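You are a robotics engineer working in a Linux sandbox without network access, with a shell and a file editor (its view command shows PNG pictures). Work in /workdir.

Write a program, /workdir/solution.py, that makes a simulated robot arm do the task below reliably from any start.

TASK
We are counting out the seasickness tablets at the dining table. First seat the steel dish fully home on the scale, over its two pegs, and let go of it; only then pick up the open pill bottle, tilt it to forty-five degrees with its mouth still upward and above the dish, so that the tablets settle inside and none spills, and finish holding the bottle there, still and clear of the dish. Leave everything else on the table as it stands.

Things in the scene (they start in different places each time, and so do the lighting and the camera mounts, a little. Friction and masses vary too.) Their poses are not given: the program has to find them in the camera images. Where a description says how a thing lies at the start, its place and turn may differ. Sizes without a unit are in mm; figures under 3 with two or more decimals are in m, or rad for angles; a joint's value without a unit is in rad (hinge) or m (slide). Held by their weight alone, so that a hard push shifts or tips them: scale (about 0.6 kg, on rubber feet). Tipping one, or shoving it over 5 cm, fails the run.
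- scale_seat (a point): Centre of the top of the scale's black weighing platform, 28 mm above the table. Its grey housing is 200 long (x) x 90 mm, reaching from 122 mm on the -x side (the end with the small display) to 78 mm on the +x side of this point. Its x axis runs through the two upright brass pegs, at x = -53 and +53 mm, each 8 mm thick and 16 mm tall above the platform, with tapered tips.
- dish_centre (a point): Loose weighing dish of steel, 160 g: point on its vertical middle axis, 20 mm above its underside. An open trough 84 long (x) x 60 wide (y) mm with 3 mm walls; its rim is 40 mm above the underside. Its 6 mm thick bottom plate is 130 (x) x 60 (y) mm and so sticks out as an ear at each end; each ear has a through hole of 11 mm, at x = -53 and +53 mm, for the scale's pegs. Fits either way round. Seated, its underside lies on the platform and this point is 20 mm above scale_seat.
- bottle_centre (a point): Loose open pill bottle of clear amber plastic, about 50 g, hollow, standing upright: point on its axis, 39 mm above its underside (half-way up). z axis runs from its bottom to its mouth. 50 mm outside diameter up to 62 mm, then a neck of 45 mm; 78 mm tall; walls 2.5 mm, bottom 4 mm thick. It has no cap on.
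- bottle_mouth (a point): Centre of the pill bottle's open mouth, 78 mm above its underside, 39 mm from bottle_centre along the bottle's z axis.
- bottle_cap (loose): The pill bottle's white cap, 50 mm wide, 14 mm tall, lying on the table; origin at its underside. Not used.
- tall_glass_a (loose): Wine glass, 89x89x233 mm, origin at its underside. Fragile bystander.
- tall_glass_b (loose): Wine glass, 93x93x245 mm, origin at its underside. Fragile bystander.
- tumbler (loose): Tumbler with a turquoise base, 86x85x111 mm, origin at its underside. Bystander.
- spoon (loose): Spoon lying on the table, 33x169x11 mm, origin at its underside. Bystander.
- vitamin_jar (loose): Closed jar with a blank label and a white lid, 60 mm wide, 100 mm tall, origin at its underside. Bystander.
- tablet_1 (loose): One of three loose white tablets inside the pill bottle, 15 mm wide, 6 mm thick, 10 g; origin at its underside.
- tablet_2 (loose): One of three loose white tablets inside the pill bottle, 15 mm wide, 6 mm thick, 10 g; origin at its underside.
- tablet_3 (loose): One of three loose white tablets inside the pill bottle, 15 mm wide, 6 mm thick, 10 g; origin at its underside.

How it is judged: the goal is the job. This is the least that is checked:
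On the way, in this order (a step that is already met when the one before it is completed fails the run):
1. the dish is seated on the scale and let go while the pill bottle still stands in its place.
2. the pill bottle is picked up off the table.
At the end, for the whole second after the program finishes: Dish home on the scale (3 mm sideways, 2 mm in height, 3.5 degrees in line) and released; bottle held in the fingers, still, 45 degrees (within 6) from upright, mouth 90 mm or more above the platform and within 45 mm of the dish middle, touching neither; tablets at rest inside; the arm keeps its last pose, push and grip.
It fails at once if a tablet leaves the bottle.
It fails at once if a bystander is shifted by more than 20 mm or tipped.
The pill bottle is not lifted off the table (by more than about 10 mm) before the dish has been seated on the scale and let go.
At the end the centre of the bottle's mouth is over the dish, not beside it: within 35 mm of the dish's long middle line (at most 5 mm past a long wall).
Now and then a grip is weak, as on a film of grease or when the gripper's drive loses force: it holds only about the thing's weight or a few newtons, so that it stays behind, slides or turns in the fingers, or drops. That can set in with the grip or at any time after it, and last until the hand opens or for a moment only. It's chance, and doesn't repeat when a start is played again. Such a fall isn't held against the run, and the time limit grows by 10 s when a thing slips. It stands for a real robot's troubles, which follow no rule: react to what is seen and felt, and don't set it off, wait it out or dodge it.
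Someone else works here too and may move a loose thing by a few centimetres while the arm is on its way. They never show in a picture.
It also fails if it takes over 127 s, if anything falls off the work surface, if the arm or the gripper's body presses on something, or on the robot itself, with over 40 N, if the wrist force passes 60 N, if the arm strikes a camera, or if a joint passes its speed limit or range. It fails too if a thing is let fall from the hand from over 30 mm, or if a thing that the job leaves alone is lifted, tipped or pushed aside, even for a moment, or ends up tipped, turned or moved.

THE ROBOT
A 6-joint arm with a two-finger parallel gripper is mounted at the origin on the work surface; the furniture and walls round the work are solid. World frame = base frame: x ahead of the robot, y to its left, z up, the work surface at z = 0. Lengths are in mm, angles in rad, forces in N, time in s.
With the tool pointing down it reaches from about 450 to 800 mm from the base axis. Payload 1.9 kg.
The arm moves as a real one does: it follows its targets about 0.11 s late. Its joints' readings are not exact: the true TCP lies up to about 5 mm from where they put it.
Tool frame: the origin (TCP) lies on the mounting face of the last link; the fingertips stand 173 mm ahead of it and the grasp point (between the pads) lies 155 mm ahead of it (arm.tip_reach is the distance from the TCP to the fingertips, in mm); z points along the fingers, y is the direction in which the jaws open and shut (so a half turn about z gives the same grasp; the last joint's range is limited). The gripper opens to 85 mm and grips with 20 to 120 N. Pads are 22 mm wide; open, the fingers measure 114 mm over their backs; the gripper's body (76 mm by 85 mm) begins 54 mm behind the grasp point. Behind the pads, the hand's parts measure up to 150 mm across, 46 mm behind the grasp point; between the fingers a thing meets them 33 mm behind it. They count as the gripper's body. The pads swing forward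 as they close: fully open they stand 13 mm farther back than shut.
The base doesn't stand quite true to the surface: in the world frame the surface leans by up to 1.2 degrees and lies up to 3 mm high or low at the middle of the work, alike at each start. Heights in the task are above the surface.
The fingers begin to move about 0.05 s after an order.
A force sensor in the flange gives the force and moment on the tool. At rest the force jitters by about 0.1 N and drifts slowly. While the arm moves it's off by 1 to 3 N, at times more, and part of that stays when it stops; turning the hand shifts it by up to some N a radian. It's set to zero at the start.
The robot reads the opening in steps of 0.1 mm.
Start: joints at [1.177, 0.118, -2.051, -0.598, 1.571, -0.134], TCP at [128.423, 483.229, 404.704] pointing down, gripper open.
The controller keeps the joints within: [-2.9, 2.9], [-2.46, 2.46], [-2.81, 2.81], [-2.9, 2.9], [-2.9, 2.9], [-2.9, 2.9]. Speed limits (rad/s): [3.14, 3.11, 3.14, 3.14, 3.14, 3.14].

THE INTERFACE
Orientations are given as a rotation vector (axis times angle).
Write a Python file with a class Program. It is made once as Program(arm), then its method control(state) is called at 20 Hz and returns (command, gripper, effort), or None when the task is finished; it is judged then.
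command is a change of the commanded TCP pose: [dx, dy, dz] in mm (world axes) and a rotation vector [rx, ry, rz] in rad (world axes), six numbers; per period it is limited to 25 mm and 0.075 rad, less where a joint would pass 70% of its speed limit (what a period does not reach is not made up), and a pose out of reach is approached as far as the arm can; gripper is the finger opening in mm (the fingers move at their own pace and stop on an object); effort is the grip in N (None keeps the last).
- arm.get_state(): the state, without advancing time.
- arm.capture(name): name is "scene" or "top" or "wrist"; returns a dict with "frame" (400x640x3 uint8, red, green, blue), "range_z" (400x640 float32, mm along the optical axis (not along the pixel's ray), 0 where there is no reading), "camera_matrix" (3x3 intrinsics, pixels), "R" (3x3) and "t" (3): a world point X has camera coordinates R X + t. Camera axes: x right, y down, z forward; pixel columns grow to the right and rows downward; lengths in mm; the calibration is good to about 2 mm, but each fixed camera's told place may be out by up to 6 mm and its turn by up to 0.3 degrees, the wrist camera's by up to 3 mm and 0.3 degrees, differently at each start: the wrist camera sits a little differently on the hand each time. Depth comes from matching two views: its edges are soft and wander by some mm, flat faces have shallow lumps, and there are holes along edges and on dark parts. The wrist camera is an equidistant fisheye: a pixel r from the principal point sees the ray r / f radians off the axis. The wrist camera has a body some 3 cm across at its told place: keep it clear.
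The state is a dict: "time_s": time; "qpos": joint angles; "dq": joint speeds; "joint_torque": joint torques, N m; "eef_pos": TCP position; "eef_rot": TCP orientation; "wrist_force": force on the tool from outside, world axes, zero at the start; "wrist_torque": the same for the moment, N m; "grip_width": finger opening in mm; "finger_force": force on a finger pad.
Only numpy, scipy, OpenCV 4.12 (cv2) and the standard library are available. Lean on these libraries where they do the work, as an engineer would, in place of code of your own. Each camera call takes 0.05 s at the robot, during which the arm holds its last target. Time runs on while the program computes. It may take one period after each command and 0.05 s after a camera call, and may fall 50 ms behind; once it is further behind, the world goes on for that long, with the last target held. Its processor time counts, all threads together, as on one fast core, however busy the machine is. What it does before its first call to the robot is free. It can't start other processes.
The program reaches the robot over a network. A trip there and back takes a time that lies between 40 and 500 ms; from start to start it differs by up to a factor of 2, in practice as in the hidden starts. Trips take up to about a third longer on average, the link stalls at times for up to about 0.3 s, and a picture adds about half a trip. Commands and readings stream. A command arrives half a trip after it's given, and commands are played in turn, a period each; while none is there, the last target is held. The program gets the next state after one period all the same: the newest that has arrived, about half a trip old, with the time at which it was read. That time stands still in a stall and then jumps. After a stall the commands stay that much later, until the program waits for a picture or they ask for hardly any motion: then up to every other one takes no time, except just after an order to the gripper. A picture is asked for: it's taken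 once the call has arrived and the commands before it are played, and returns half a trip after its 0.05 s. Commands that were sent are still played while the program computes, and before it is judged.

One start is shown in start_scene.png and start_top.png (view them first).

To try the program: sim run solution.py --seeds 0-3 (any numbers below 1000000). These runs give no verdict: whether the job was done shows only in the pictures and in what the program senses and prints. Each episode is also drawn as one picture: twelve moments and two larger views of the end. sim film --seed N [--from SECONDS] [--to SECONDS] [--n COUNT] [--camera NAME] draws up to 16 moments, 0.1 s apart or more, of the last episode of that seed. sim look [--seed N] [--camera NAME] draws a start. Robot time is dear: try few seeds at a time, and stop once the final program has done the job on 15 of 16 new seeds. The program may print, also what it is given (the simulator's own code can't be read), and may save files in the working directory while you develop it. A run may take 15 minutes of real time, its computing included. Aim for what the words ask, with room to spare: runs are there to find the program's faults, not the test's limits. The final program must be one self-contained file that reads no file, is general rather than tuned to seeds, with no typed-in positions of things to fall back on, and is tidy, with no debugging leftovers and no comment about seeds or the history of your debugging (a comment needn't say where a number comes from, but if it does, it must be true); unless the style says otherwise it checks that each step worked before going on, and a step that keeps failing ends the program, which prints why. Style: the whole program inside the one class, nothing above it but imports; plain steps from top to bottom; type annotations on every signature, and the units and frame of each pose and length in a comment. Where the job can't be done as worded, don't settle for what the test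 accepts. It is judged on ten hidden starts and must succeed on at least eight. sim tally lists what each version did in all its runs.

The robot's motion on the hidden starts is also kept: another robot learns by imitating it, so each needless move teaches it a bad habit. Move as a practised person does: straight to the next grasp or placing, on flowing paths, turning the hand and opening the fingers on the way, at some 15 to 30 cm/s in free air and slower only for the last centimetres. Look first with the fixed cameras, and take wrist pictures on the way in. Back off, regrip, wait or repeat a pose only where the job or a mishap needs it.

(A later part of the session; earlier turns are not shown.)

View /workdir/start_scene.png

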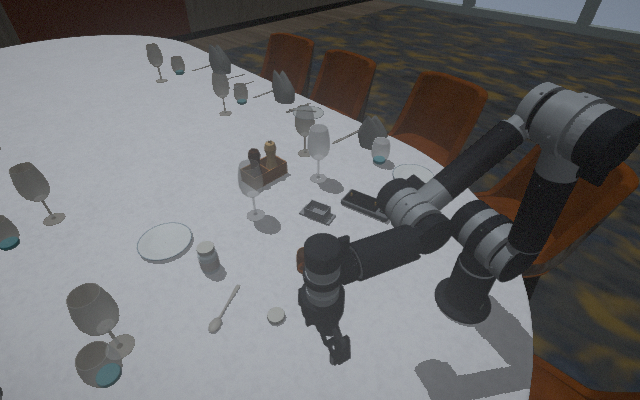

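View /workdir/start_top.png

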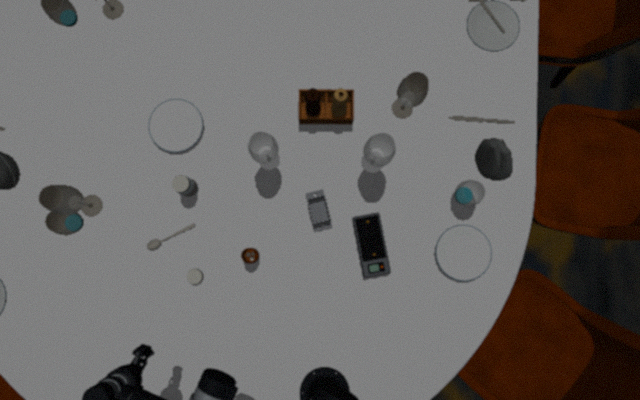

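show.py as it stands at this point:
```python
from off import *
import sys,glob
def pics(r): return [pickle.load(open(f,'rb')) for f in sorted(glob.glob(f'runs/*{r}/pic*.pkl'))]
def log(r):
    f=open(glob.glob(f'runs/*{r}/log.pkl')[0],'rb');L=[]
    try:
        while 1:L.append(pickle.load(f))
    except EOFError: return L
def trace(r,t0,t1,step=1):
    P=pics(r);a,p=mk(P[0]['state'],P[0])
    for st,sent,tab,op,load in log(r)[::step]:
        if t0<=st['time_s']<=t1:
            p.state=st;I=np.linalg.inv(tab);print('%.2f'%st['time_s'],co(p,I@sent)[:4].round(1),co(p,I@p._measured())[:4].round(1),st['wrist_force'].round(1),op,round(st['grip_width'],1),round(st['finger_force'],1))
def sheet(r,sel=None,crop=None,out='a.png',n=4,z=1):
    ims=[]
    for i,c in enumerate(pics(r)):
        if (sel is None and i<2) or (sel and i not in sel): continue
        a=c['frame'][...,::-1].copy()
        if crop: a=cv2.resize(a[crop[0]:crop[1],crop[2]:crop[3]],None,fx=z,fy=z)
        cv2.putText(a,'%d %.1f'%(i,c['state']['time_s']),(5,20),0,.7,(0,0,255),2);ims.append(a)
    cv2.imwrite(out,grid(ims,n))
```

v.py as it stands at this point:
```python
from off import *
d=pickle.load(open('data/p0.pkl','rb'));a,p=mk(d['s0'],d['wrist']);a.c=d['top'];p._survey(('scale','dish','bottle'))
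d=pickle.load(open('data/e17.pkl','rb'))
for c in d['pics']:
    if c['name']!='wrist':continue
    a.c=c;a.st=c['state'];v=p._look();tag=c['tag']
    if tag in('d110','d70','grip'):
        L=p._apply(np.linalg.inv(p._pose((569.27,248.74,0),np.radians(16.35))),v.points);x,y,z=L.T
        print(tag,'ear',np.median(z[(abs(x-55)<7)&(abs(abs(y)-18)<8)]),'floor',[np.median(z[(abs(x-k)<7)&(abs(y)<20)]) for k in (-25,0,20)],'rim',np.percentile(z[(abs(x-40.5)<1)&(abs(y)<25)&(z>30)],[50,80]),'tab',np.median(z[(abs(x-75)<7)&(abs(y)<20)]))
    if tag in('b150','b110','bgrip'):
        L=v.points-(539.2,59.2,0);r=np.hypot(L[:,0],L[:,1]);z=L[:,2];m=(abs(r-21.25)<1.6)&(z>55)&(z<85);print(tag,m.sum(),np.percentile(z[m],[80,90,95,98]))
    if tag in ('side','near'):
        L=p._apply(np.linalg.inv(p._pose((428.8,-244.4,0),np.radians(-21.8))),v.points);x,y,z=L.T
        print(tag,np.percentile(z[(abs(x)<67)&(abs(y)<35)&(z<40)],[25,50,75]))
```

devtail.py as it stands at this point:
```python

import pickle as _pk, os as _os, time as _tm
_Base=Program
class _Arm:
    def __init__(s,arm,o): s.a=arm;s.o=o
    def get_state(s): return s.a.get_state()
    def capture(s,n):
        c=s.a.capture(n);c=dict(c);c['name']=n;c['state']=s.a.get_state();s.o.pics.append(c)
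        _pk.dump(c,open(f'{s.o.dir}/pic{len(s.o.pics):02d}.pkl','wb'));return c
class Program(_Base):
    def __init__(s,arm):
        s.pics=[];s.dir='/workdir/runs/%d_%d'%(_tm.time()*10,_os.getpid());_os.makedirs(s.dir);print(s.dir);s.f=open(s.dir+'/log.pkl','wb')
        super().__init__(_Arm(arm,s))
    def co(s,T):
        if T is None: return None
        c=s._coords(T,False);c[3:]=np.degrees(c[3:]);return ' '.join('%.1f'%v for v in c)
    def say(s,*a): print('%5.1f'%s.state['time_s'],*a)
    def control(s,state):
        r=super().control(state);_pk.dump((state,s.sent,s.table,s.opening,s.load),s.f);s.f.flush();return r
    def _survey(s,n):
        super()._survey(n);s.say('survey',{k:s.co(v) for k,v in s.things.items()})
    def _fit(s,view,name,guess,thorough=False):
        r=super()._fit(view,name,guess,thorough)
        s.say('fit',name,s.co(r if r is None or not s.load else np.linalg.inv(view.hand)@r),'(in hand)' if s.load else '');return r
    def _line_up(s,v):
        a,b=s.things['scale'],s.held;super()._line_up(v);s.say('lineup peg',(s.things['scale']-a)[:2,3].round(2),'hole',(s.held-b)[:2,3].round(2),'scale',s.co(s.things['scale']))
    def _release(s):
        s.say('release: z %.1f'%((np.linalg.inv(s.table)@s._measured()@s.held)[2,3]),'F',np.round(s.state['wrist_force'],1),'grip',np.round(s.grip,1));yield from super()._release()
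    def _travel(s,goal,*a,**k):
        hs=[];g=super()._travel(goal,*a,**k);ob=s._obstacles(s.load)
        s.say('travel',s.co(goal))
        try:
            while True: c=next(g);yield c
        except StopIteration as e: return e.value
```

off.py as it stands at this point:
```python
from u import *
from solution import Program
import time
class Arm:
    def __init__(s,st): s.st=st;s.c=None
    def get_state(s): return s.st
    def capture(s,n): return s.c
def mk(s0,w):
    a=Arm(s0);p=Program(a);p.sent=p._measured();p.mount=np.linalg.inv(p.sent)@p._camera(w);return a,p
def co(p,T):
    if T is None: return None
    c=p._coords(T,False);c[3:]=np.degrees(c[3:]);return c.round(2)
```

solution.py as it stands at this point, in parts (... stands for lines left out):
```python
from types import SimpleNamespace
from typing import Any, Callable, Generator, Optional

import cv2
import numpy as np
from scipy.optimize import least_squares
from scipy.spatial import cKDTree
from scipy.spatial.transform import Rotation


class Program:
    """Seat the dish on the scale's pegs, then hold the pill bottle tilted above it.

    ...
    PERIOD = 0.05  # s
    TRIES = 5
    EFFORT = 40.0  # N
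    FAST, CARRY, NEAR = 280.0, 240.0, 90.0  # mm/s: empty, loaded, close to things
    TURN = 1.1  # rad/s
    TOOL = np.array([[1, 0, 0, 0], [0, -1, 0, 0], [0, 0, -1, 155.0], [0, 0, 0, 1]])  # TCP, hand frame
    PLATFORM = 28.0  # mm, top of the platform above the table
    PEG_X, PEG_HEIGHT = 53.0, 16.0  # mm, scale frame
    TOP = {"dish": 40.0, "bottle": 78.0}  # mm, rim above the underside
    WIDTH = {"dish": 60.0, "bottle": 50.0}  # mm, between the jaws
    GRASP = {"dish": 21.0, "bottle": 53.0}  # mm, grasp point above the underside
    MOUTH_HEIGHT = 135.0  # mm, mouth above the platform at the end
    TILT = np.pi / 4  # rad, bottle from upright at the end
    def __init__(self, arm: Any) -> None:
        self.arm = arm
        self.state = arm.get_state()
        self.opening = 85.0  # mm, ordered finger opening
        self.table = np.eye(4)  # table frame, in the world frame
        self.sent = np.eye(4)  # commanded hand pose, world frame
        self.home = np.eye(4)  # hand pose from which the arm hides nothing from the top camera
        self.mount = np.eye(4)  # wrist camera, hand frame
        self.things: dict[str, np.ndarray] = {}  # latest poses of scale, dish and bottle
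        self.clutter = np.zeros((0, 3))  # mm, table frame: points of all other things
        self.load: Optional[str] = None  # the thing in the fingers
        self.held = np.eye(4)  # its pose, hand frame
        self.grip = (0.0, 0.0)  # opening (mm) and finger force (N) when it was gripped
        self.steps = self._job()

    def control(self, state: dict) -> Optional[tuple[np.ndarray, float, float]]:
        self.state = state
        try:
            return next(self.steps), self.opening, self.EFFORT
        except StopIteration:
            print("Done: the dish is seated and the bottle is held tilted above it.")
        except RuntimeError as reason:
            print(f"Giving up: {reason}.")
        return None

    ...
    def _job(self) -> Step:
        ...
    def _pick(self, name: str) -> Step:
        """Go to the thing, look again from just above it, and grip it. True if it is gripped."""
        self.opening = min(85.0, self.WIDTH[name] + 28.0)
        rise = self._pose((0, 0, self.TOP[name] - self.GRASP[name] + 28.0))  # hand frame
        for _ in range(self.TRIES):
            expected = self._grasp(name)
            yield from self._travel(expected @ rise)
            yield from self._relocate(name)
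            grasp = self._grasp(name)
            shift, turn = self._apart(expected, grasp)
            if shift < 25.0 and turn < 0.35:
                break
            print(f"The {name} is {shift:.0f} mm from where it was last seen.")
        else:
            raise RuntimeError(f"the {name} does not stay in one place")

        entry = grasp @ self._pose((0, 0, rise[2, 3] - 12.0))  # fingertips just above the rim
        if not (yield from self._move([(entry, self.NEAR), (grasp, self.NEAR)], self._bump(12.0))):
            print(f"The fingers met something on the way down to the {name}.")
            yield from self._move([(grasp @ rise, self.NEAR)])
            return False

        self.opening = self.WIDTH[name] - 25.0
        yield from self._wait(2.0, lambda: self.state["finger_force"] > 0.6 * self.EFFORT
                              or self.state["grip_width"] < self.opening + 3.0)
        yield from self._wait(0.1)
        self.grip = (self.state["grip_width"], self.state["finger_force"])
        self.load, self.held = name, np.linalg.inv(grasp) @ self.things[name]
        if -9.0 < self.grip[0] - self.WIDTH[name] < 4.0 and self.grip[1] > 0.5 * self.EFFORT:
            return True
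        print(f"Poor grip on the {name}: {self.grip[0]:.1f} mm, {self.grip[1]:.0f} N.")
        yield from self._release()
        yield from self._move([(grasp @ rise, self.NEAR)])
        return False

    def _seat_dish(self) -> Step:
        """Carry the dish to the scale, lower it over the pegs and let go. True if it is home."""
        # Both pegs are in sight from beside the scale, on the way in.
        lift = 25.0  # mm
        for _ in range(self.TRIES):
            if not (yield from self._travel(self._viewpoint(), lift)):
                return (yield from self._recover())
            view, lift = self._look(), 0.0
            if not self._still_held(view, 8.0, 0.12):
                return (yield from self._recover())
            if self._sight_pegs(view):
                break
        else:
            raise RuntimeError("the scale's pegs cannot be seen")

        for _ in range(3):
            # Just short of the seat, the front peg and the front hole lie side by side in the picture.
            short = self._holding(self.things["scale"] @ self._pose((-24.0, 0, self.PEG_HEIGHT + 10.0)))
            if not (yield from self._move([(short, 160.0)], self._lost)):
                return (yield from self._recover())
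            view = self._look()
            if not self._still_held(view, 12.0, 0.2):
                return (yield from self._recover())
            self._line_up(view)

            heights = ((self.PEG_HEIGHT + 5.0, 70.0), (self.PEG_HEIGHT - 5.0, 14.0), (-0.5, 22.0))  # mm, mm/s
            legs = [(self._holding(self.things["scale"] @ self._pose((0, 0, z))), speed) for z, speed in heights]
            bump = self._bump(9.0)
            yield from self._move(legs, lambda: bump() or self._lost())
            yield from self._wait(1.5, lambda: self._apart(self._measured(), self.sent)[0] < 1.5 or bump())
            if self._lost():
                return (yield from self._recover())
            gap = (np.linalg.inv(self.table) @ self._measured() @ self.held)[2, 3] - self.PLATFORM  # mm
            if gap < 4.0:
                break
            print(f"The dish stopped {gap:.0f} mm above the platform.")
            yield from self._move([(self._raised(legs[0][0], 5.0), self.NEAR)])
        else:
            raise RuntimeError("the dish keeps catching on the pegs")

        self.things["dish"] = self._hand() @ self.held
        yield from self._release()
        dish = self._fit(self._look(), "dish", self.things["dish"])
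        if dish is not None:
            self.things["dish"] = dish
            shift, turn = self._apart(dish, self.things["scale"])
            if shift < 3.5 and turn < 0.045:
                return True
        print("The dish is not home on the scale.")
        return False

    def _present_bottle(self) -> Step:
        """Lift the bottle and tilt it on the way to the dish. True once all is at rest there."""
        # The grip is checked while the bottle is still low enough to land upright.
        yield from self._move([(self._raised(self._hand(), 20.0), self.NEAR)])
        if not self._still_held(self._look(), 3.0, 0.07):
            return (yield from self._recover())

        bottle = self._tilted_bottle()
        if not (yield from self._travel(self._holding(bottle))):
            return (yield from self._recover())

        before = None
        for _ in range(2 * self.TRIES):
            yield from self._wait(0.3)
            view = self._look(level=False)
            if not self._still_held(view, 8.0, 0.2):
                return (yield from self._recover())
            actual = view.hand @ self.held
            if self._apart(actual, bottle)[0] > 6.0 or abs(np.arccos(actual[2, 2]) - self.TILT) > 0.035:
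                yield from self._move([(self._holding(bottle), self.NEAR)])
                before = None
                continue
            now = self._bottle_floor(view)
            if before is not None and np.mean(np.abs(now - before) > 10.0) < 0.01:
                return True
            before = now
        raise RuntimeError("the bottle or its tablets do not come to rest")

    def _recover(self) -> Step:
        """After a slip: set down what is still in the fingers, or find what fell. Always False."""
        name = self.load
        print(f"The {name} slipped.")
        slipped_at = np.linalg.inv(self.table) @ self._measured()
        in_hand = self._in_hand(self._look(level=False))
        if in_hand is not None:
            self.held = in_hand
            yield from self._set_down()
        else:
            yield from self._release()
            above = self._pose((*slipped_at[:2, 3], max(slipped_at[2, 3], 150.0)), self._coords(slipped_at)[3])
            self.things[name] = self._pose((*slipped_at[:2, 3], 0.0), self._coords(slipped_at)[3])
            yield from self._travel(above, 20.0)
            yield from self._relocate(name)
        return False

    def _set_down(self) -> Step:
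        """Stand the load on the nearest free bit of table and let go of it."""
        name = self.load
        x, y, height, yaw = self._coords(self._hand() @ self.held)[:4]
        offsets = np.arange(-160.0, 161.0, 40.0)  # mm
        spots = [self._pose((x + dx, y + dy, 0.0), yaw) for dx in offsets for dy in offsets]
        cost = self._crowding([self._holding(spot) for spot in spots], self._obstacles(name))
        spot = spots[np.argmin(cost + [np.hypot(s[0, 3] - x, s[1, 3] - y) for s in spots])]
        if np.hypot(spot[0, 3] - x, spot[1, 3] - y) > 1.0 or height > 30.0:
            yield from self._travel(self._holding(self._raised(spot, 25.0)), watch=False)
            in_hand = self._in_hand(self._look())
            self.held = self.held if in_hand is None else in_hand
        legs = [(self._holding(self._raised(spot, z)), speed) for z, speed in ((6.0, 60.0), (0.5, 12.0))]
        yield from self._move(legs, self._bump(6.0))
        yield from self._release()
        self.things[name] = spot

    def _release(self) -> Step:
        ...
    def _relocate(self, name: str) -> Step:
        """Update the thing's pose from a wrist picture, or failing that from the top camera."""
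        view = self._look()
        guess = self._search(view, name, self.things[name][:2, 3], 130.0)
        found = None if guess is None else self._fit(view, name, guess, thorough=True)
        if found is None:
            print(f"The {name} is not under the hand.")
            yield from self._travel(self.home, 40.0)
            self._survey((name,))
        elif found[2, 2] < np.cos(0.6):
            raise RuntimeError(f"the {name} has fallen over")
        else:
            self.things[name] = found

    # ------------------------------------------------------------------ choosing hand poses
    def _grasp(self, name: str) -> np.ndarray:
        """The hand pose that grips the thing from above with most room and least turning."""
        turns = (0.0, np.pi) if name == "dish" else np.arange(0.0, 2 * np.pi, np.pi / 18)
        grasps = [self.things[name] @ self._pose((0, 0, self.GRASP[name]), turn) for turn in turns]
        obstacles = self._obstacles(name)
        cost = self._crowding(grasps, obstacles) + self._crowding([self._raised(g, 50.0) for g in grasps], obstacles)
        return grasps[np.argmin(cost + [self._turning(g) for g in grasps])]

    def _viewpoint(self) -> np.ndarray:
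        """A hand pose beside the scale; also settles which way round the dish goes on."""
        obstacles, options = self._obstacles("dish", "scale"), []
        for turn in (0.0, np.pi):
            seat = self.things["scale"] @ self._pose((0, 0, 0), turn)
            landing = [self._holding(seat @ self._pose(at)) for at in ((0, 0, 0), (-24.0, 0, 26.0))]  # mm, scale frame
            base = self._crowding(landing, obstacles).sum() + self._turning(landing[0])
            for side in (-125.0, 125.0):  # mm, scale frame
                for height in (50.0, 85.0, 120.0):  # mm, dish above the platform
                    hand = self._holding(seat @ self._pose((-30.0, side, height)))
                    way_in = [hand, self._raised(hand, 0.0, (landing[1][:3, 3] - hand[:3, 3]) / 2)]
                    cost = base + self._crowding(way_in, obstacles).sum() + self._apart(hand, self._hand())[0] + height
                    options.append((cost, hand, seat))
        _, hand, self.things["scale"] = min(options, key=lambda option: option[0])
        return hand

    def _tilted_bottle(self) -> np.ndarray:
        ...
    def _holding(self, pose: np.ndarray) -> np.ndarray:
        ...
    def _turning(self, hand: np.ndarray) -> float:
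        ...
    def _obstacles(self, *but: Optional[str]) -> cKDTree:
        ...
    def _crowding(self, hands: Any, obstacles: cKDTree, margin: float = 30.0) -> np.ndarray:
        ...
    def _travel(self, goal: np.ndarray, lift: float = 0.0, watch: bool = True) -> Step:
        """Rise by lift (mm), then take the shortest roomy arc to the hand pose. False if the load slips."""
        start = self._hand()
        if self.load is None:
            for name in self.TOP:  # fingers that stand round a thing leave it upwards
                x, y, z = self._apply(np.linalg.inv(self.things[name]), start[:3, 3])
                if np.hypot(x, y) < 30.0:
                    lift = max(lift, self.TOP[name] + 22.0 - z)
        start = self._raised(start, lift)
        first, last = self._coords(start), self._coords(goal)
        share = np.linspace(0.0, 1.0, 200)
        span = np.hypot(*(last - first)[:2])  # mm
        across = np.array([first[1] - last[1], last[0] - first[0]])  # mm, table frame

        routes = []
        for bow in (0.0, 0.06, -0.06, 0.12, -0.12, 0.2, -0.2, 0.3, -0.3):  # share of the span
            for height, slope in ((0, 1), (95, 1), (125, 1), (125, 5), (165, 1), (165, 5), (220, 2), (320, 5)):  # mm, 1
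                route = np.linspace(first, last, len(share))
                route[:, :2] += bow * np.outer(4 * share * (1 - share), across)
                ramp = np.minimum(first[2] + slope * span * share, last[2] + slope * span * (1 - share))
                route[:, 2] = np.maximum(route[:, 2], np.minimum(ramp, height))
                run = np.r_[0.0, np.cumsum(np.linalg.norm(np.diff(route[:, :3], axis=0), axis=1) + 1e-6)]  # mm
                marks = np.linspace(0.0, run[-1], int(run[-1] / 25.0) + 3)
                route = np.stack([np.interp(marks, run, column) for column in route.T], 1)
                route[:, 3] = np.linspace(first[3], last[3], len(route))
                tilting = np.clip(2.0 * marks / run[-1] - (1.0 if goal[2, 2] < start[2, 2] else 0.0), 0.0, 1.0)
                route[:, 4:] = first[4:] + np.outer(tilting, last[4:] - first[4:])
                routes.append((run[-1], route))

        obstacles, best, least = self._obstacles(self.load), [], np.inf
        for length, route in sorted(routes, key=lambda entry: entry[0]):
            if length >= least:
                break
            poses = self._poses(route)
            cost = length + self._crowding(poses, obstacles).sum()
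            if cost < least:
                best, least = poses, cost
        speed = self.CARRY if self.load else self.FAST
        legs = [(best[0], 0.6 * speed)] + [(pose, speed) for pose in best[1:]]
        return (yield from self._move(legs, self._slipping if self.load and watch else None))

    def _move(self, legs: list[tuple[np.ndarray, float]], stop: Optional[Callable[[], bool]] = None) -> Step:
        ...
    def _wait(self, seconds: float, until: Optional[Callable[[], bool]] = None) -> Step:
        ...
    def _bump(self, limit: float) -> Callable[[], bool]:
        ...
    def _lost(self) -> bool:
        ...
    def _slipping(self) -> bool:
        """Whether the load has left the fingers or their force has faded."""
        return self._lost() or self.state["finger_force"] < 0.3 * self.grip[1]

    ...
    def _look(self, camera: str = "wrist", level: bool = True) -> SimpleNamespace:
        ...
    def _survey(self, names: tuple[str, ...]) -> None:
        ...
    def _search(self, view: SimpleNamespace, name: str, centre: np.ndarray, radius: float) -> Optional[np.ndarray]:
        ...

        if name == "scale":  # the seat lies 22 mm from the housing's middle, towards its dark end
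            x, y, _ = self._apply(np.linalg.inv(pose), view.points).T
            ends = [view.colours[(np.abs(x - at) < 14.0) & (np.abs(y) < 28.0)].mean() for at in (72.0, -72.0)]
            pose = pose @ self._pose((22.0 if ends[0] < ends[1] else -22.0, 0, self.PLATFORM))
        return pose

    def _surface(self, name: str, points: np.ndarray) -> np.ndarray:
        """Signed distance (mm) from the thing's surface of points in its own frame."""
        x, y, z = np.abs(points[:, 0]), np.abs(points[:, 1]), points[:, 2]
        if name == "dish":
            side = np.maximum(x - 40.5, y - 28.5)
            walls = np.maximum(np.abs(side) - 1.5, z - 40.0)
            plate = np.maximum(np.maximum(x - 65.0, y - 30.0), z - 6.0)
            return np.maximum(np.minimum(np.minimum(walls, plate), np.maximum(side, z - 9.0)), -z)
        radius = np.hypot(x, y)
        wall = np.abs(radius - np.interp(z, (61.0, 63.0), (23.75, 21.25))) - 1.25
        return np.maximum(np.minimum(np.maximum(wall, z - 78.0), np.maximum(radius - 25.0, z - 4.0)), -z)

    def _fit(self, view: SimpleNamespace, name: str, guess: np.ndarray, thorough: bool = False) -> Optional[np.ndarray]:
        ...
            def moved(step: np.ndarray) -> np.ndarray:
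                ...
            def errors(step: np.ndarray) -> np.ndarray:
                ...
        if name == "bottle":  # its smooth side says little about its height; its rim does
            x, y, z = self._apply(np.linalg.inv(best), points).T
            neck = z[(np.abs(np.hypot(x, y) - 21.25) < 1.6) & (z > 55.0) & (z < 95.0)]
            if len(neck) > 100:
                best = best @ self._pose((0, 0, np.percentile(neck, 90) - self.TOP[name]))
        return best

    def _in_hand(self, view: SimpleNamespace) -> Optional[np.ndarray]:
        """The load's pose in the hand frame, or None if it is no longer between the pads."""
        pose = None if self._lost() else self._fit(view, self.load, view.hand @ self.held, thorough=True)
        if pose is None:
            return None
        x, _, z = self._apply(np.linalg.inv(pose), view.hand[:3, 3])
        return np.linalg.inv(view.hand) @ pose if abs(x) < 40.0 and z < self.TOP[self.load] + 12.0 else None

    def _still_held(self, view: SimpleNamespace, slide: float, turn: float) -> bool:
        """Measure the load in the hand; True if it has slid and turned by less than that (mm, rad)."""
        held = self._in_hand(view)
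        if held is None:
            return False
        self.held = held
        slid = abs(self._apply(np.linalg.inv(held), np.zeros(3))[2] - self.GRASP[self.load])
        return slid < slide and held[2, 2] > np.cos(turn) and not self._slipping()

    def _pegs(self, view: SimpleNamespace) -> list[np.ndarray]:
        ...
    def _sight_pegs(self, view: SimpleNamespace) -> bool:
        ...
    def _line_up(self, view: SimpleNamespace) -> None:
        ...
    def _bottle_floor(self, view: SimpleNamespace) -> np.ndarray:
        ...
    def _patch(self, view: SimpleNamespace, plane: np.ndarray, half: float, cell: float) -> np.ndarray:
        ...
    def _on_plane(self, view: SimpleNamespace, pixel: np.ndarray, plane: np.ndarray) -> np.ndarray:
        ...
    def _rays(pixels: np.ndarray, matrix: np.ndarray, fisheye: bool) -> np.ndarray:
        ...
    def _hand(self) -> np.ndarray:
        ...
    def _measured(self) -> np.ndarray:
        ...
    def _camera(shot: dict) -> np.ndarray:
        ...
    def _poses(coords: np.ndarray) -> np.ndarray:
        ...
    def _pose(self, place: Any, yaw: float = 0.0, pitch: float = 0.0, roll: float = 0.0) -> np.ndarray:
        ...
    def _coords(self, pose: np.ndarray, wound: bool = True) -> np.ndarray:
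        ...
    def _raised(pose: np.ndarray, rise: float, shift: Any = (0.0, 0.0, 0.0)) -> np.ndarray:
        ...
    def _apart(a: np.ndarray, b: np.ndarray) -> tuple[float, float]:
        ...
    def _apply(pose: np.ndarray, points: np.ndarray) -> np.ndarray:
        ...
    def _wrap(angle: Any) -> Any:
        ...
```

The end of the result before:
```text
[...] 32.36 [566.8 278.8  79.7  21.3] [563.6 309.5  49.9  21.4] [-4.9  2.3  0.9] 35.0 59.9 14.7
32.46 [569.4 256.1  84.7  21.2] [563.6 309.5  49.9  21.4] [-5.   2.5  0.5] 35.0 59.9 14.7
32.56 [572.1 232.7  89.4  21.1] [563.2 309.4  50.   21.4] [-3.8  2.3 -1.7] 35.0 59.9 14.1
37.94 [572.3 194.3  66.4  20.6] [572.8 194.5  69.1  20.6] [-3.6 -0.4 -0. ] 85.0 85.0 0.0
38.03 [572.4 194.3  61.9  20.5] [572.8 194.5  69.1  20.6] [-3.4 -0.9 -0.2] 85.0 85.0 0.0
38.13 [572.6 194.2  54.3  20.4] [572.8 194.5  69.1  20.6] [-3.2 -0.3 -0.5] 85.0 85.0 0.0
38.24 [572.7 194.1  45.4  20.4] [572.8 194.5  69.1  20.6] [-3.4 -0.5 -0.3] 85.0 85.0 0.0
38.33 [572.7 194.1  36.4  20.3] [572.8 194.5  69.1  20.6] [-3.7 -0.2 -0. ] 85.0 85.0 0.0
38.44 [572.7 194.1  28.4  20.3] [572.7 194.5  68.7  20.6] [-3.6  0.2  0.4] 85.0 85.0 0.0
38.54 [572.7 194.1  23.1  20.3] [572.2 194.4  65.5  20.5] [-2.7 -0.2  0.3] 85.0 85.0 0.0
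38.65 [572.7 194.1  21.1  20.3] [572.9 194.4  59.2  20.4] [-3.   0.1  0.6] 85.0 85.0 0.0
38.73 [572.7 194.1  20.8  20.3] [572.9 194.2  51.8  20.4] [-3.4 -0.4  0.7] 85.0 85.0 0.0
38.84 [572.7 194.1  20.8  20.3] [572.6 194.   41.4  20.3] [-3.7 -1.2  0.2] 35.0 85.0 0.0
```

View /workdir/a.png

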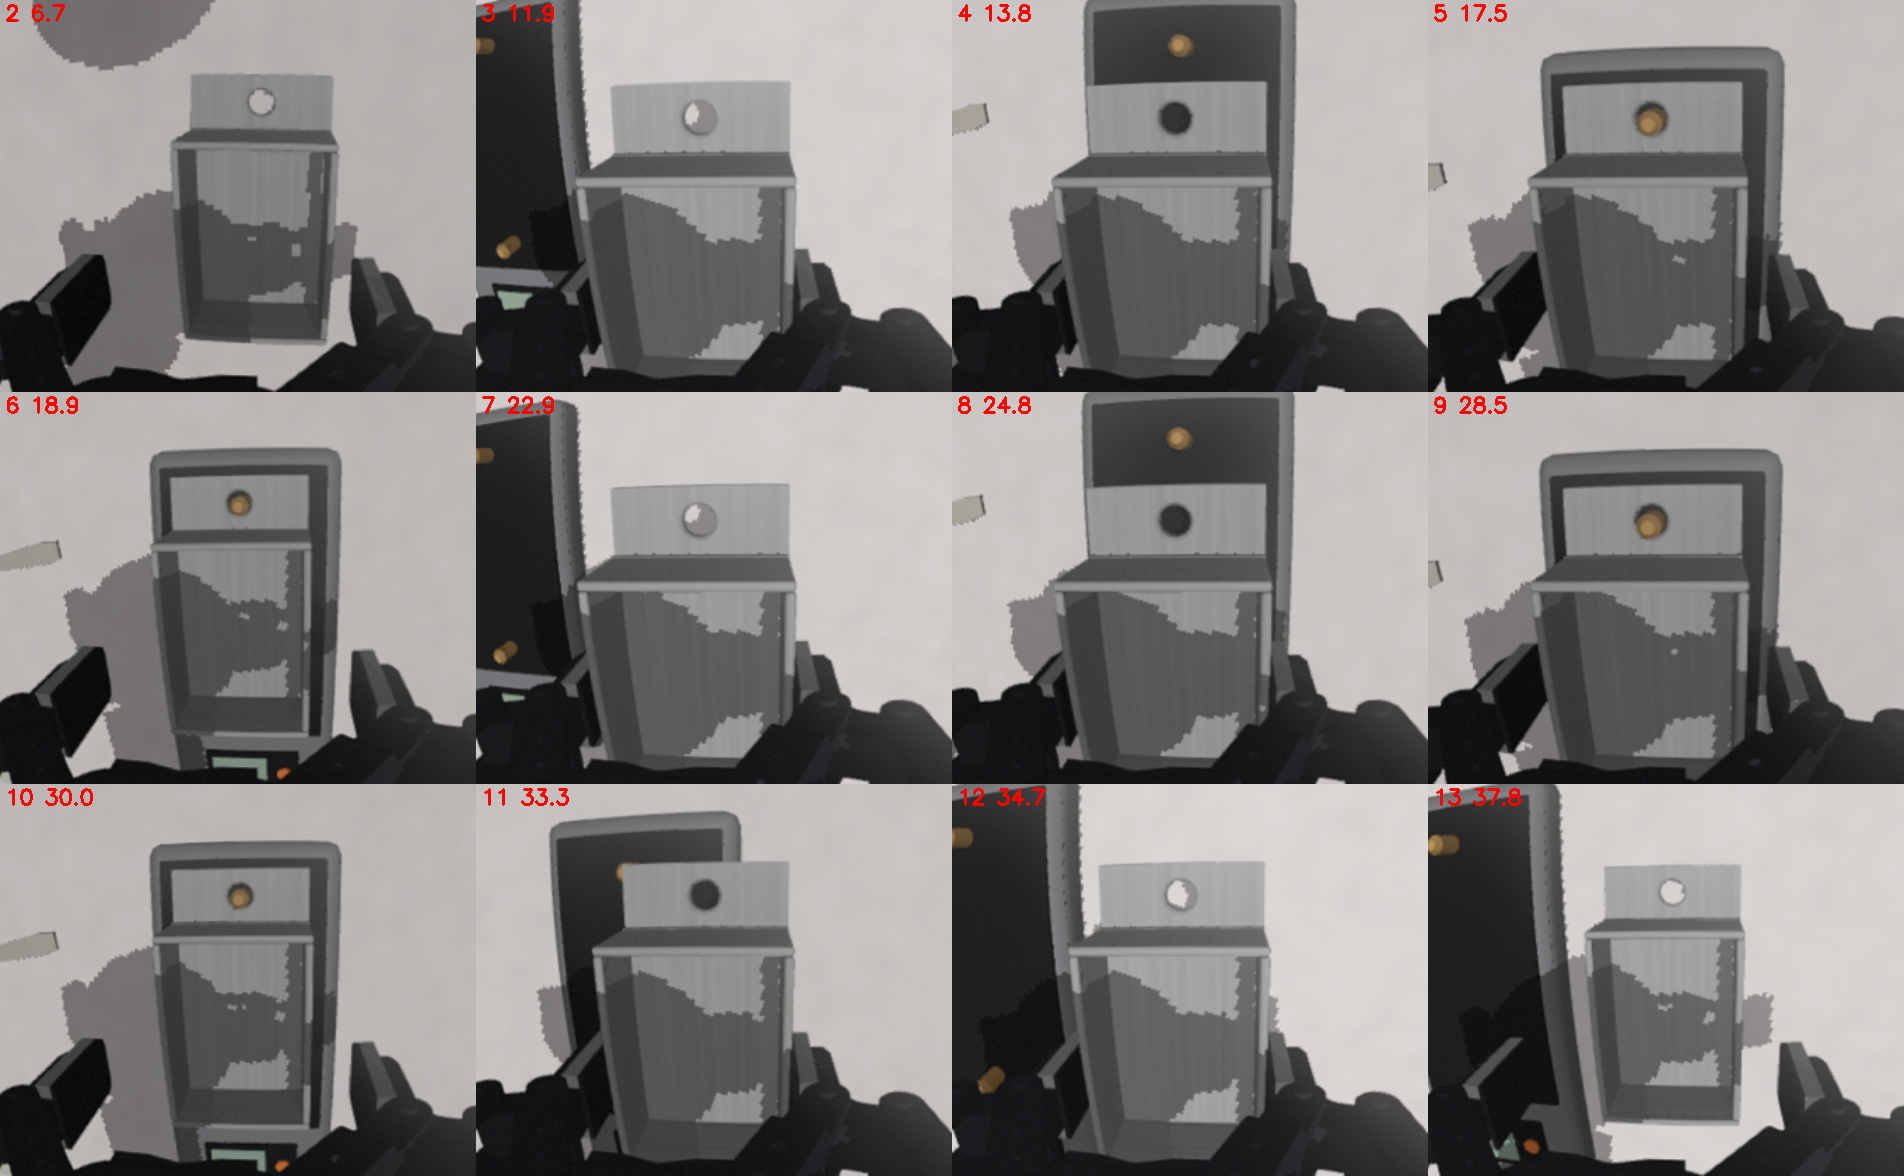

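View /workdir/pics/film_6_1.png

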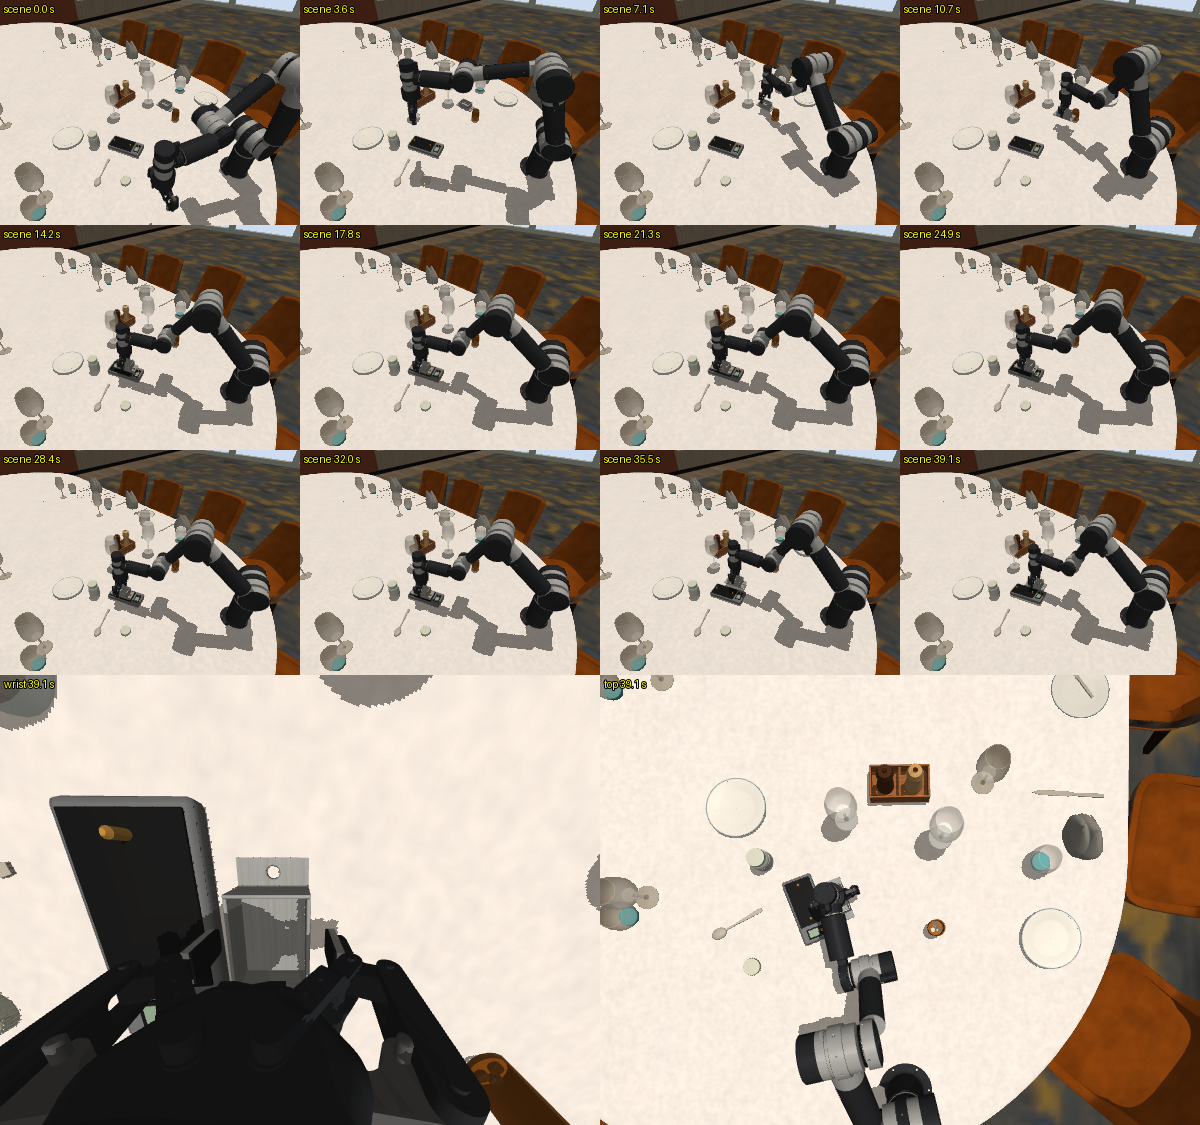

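```bash
cd /workdir; python3 - <<'E'
t=open('solution.py').read()
def rep(a,b):
    global t
    assert t.count(a)==1,(t.count(a),a)
    t=t.replace(a,b)
def span(a,b,new):
    global t
    i=t.index(a);j=t.index(b,i);t=t[:i]+new+t[j:]
rep("from scipy.optimize import least_squares\n","")
rep('''        self.steps = self._job()
''','''        self.depth = 0.0  # mm, its own frame: height of the grasp point when it was gripped
        self.models = {name: self._model(name) for name in self.TOP}
        self.steps = self._job()
''')
rep('''        self.arm = arm
        self.state = arm.get_state()
''','''        self.arm = arm
        self.state: dict = {}
''')
span("    def _surface(","    def _in_hand(",'''    def _model(self, name: str) -> tuple[np.ndarray, np.ndarray]:
        """Points (mm) on the thing's faces and their outward normals, in its own frame."""
        def grid(*ranges: tuple[float, float]) -> np.ndarray:
            axes = [np.linspace(low, high, int(abs(high - low) / 1.2) + 1) for low, high in ranges]
            return np.stack(np.meshgrid(*axes), -1).reshape(-1, len(axes))

        up = (0, 0, 1)
        if name == "dish":
            quarter = [(grid((0, 39), (0, 27), (9, 9)), up), (grid((42, 65), (0, 30), (6, 6)), up),
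                       (grid((39, 42), (0, 30), (40, 40)), up), (grid((0, 39), (27, 30), (40, 40)), up),
                       (grid((42, 42), (0, 30), (6, 40)), (1, 0, 0)), (grid((39, 39), (0, 27), (9, 40)), (-1, 0, 0)),
                       (grid((0, 42), (30, 30), (6, 40)), (0, 1, 0)), (grid((0, 39), (27, 27), (9, 40)), (0, -1, 0))]
            copies = [np.diag([x, y, 1]) for x in (1, -1) for y in (1, -1)]
        else:
            quarter = [(grid((r, r), (0, 0), z), (side, 0, 0))
                       for r, z, side in ((25, (0, 62), 1), (22.5, (4, 62), -1), (22.5, (62, 78), 1), (20, (62, 78), -1))]
            quarter += [(grid(r, (0, 0), (z, z)), up) for r, z in (((20, 22.5), 78), ((22.5, 25), 62))]
            copies = [self._pose((0, 0, 0), yaw)[:3, :3] for yaw in np.arange(0.0, 2 * np.pi, np.pi / 60)]
        points = np.vstack([face for face, _ in quarter])
        normals = np.vstack([np.broadcast_to(normal, face.shape) for face, normal in quarter])
        return np.vstack([points @ copy.T for copy in copies]), np.vstack([normals @ copy.T for copy in copies])

    def _fit(self, view: SimpleNamespace, name: str, guess: np.ndarray) -> Optional[np.ndarray]:
        """The thing's pose fitted to the wrist camera's points near the guess, or None if it is not there."""
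        middle = self._apply(guess, np.array([0.0, 0.0, self.TOP[name] / 2]))
        points = view.points[view.points[:, 2] > 3.5]
        points = points[np.linalg.norm(points - middle, axis=1) < (85.0 if name == "dish" else 70.0)]
        x, y, z = self._apply(np.linalg.inv(view.hand), points).T
        fingers = (np.abs(x) < 25.0) & (z > -22.0) & ((np.abs(y) > self.state["grip_width"] / 2 - 4.0) | (z > 33.0))
        points = points[~fingers]
        if len(points) < 150:
            return None

        # If the guess itself does not settle well, try it higher, lower and swung about the grasp point.
        pivot = self._pose((0, 0, self.GRASP[name]))
        fits = []
        for pitch in (0.0, 0.35, -0.35):
            for rise in (0.0, -12.0, -24.0, 22.0, 42.0):  # mm, own frame
                start = guess @ pivot @ self._pose((0, 0, rise), 0.0, pitch) @ np.linalg.inv(pivot)
                if not any(share > 0.3 and purity > 0.9 for share, purity, _ in fits):
                    fits.append(self._align(name, start, points[::len(points) // 900 + 1], view.eye[:3, 3]))
        share, purity, pose = max(fits, key=lambda fit: fit[0])
        if share < 0.2 or purity < 0.7:
            return None

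        if name == "bottle":  # its smooth side says little about its height; its rim does
            x, y, z = self._apply(np.linalg.inv(pose), points).T
            neck = z[(np.abs(np.hypot(x, y) - 21.25) < 1.6) & (z > 55.0) & (z < 95.0)]
            if len(neck) > 100:
                pose = pose @ self._pose((0, 0, np.percentile(neck, 90) - self.TOP[name]))
        return pose

    def _align(self, name: str, pose: np.ndarray, points: np.ndarray, eye: np.ndarray) -> tuple[float, float, np.ndarray]:
        """Point-to-plane fit of the faces that look towards eye (mm, table frame).

        Returns the share of all points that lie on them, the share of the nearby ones, and the pose.
        """
        faces, normals = self.models[name]
        facing = ((self._apply(np.linalg.inv(pose), eye) - faces) * normals).sum(1) > 0.0
        faces, normals = faces[facing], normals[facing]
        tree = cKDTree(faces, balanced_tree=False)
        for reach in np.r_[np.geomspace(9.0, 1.5, 11), 1.5, 1.5]:  # mm
            local = self._apply(np.linalg.inv(pose), points)
            distance, nearest = tree.query(local, distance_upper_bound=max(3.0 * reach, 5.0))
            paired = np.isfinite(distance)
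            local, normal, distance = local[paired], normals[nearest[paired]], distance[paired]
            error = ((local - faces[nearest[paired]]) * normal).sum(1)
            terms = np.c_[normal, np.cross(local, normal) / 50.0]
            weighted = terms.T / (1.0 + (distance / reach) ** 2) ** 2
            step = np.linalg.solve(weighted @ terms + 0.5 * np.eye(6), weighted @ error)
            pose = pose @ self._pose(step[:3], *(step[:2:-1] / 50.0))
        on_faces = np.sum(distance < 1.7)
        return on_faces / len(points), on_faces / max(len(distance), 1), pose

''')
rep("self._fit(view, name, guess, thorough=True)","self._fit(view, name, guess)")
rep("view.hand @ self.held, thorough=True)","view.hand @ self.held)")
rep('''- self.GRASP[self.load])
        return slid''','''- self.depth)
        return slid''')
rep("< 0.3 * self.grip[1]","< 0.6 * self.grip[1]")
# pick
rep('''            yield from self._relocate(name)
            grasp = self._grasp(name)
''','''            view = yield from self._relocate(name)
            grasp = self._grasp(name)
''')
rep("            if shift < 25.0 and turn < 0.35:","            if view is not None and shift < 25.0 and turn < 0.35:")
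rep('''            print(f"The {name} is {shift:.0f} mm from where it was last seen.")
        else:
            raise RuntimeError(f"the {name} does not stay in one place")
''','''            print(f"The {name} is {shift:.0f} mm from where it was last seen.")
        else:
            raise RuntimeError(f"the {name} is never where it is expected")
''')
rep('''just above the rim
''','''just above the rim
        grasp = self._above_neighbours(view, name, grasp)
''')
rep('''@ self.things[name]
        if -9.0''','''@ self.things[name]
        self.depth = -self.held[2, 3]
        if -9.0''')
rep("self.grip[1] > 0.5 * self.EFFORT","self.grip[1] > 0.7 * self.EFFORT")
rep('''        """Update the thing's pose from a wrist picture, or failing that from the top camera."""''',
'''        """Update the thing's pose from a wrist picture, which is returned, or else from the top camera."""''')
rep('''            self._survey((name,))
        elif found[2, 2] < np.cos(0.6):
            raise RuntimeError(f"the {name} has fallen over")
        else:
            self.things[name] = found
''','''            self._survey((name,))
            return None
        if found[2, 2] < np.cos(0.6):
            raise RuntimeError(f"the {name} has fallen over")
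        self.things[name] = found
        return view
''')
rep('''    def _viewpoint(self)''','''    def _above_neighbours(self, view: SimpleNamespace, name: str, grasp: np.ndarray) -> np.ndarray:
        """The grasp, made shallower if something stands where a fingertip would come down."""
        x, y, z = self._apply(np.linalg.inv(grasp), view.points).T
        rim = self.TOP[name] - self.GRASP[name]  # mm, hand frame
        under = (np.abs(x) < 15.0) & (np.abs(y) > self.WIDTH[name] / 2 + 4.0) & (np.abs(y) < self.opening / 2 + 13.0)
        heights = np.sort(z[under & (z < rim + 8.0)])
        rise = max(0.0, heights[-25] + 15.0) if len(heights) > 25 else 0.0  # mm; the tips reach 12 mm below the origin
        if rise > rim + 5.0:
            raise RuntimeError(f"there is no room for the fingers beside the {name}")
        return grasp @ self._pose((0, 0, rise))

    def _viewpoint(self)''')
span("        lift = 25.0  # mm","            self._line_up(view)",'''        lift = 20.0 if self.things["dish"][2, 3] < 5.0 else 45.0  # mm; more if it has to come off the pegs
        for _ in range(self.TRIES):
            arrived = yield from self._travel(self._viewpoint(), lift)
            view = self._look()
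            if not self._still_held(view, 15.0, 0.2):
                return (yield from self._recover(view))
            if arrived and self._sight_pegs(view):
                break
            lift = 0.0 if arrived else lift / 2
        else:
            raise RuntimeError("the scale's pegs cannot be seen")

        for _ in range(3):
            # Just short of the seat, the front peg and the front hole lie side by side in the picture.
            short = self._holding(self.things["scale"] @ self._pose((-24.0, 0, self.PEG_HEIGHT + 10.0)))
            yield from self._move([(short, 160.0)], self._lost)
            view = self._look()
            if not self._still_held(view, 20.0, 0.25, firm=False):
                return (yield from self._recover(view))
''')
rep('''            if self._lost():
                return (yield from self._recover())
''','''            if self._lost():
                break
''')
rep('''            shift, turn = self._apart(dish, self.things["scale"])
            if shift < 3.5 and turn < 0.045:
''','''            shift, turn = self._apart(dish, self.things["scale"])
            if shift < 4.0 and turn < 0.05 and abs(dish[2, 3] - self.PLATFORM) < 1.8:
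''')
rep('''        if not self._still_held(self._look(), 3.0, 0.07):
            return (yield from self._recover())
''','''        view = self._look()
        if not self._still_held(view, 3.5, 0.07):
            return (yield from self._recover(view))
''')
rep('''self._holding(bottle))):
            return (yield from self._recover())''','''self._holding(bottle))):
            return (yield from self._recover(self._look(level=False)))''')
rep('''8.0, 0.2):
                return (yield from self._recover())''','''10.0, 0.2):
                return (yield from self._recover(view))''')
rep("def _recover(self) ->","def _recover(self, view: SimpleNamespace) ->")
rep('''        slipped_at = np.linalg.inv(self.table) @ self._measured()
        in_hand = self._in_hand(self._look(level=False))
''','''        in_hand = self._in_hand(view)
''')
span("            above = self._pose((*slipped_at","            yield from self._relocate(name)\n        return False",'''            x, y, z, yaw = self._coords(self.last_held)[:4]
            self.things[name] = self._pose((x, y, 0.0), yaw)
            yield from self._travel(self._pose((x, y, max(z, 150.0)), yaw), 20.0)
''')
rep('''        self.depth = 0.0''','''        self.last_held = np.eye(4)  # hand pose at which it was last felt in the fingers
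        self.depth = 0.0''')
rep('''        self.state = state
        try:''','''        self.state = state
        if self.load and not self._lost():
            self.last_held = np.linalg.inv(self.table) @ self._measured()
        try:''')
rep("slide: float, turn: float) -> bool","slide: float, turn: float, firm: bool = True) -> bool")
rep('''less than that (mm, rad)."""''','''less than that (mm, rad).

        With firm set, the fingers must also still press with their full force.
        """''')
rep("and not self._slipping()","and not (firm and self._slipping())")
rep("for spot in spots], self._obstacles(name))","for spot in spots], self._obstacles(name), margin=60.0)")
rep('''        routes = []
        for bow in (0.0, 0.06, -0.06, 0.12, -0.12, 0.2, -0.2, 0.3, -0.3):  # share of the span
''','''        radius, bearing = np.linspace(*[(np.hypot(x, y), np.arctan2(y, x)) for x, y in (first[:2], last[:2])], len(share)).T
        arc = np.c_[radius * np.cos(bearing), radius * np.sin(bearing)]  # mm, table frame: round the base

        routes = []
        for bow in (0.0, 0.04, -0.04, 0.08, -0.08, 0.13, -0.13, 0.2, -0.2, 0.3, -0.3):  # share of the span
''')
rep("route[:, :2] += bow","route[:, :2] = arc + bow")
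open('solution.py','w').write(t)
t=open('devtail.py').read()
t=t.replace(",thorough=False","").replace(",thorough)",")").replace("        r=super()._fit(","        s.q=[];r=super()._fit(").replace("'(in hand)' if s.load else '')","'(in hand)' if s.load else '',len(s.q),np.round(max(s.q,default=0),2))")
t+='''    def _align(s,*a):
        r=super()._align(*a);s.q.append(r[:2]);return r
'''
open('devtail.py','w').write(t)
E
cat > v.py <<'E'
from show import *
rng=np.random.default_rng(0)
for r,items in (('_1358',[(2,'dish',(623.7,-164.8,0),3.9),(5,'dish',(562,313.5,28),21),(6,'dish',(562,313.5,28),21),(13,'dish',(572.7,194,0),20.3),(3,'dish',None,0),(4,'dish',None,0),(11,'dish',None,0)]),('_1357',[(6,'bottle',(539,59,0),0),(7,'bottle',None,0),(9,'bottle',None,0)])):
  P=pics(r);a,p=mk(P[0]['state'],P[0]);p.state=P[0]['state'];a.c=P[1];p._survey(('scale','dish','bottle'))
  al=p._align;Q=[]
  def A(*x): r=al(*x);Q.append(r[:2]);return r
  p._align=A
  for i,n,pos,yaw in items:
    a.c=P[i];a.st=P[i]['state'];v=p._look(level=i!=9)
    g=p._pose(pos,np.radians(yaw)) if pos else v.hand@p._pose((0,0,-p.GRASP[n]))
    print(i,n, co(p,p._search(v,n,g[:2,3]+40,130)) if pos else '')
    for k in range(5):
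        Q.clear();t=time.time();T=p._fit(v,n,g@p._pose(rng.normal(0,k*1.5,3)*(1,1,2),rng.normal(0,.02*k),rng.normal(0,.05*k)))
        print('   ',co(p,T if pos or T is None else np.linalg.inv(v.hand)@T),len(Q),np.round(max(Q),2),round(time.time()-t,3))
    if pos:
        p.opening=85;G=T@p._pose((0,0,p.GRASP[n]));print('rise',(p._above_neighbours(v,n,G)-G)[2,3])
E
sed -i 's/a=Arm(s0);p=Program(a);/a=Arm(s0);p=Program(a);p.state=s0;/' off.py;OMP_NUM_THREADS=1 python3 v.py
```

```text
2 dish [ 621.7 -163.8    0.     5.     0.     0. ]
    [ 623.7  -164.81   -0.05    3.94    0.04   -0.1 ] 1 [0.99 0.99] 0.023
    [ 623.75 -164.79   -0.09    3.94   -0.04   -0.04] 1 [0.99 0.99] 0.023
    [ 623.75 -164.79   -0.09    3.95   -0.03   -0.04] 1 [0.98 0.99] 0.027
    [ 623.76 -164.82   -0.08    3.92    0.     -0.07] 1 [0.94 0.96] 0.024
    [ 623.97 -164.74   -0.06    3.86    0.02   -0.13] 1 [0.94 0.94] 0.027
rise 0.0
5 dish [563.  311.5   0.   25.    0.    0. ]
    [562.16 313.61  28.24  21.01   0.08  -0.1 ] 1 [0.75 0.97] 0.025
    [562.25 313.73  28.17  21.12   0.01  -0.1 ] 1 [0.76 0.97] 0.024
    [562.16 313.75  28.2   21.11   0.     0.03] 1 [0.74 0.98] 0.025
    [562.14 313.77  28.22  21.12   0.01  -0.07] 1 [0.82 0.97] 0.026
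    [564.62 314.69  28.2   21.34  -0.    -0.04] 1 [0.73 0.9 ] 0.029
Traceback (most recent call last):
  File "/workdir/v.py", line 16, in <module>
    p.opening=85;G=T@p._pose((0,0,p.GRASP[n]));print('rise',(p._above_neighbours(v,n,G)-G)[2,3])
                                                             ~~~~~~~~~~~~~~~~~~~^^^^^^^
  File "/workdir/solution.py", line 280, in _above_neighbours
    raise RuntimeError(f"there is no room for the fingers beside the {name}")
RuntimeError: there is no room for the fingers beside the dish
```

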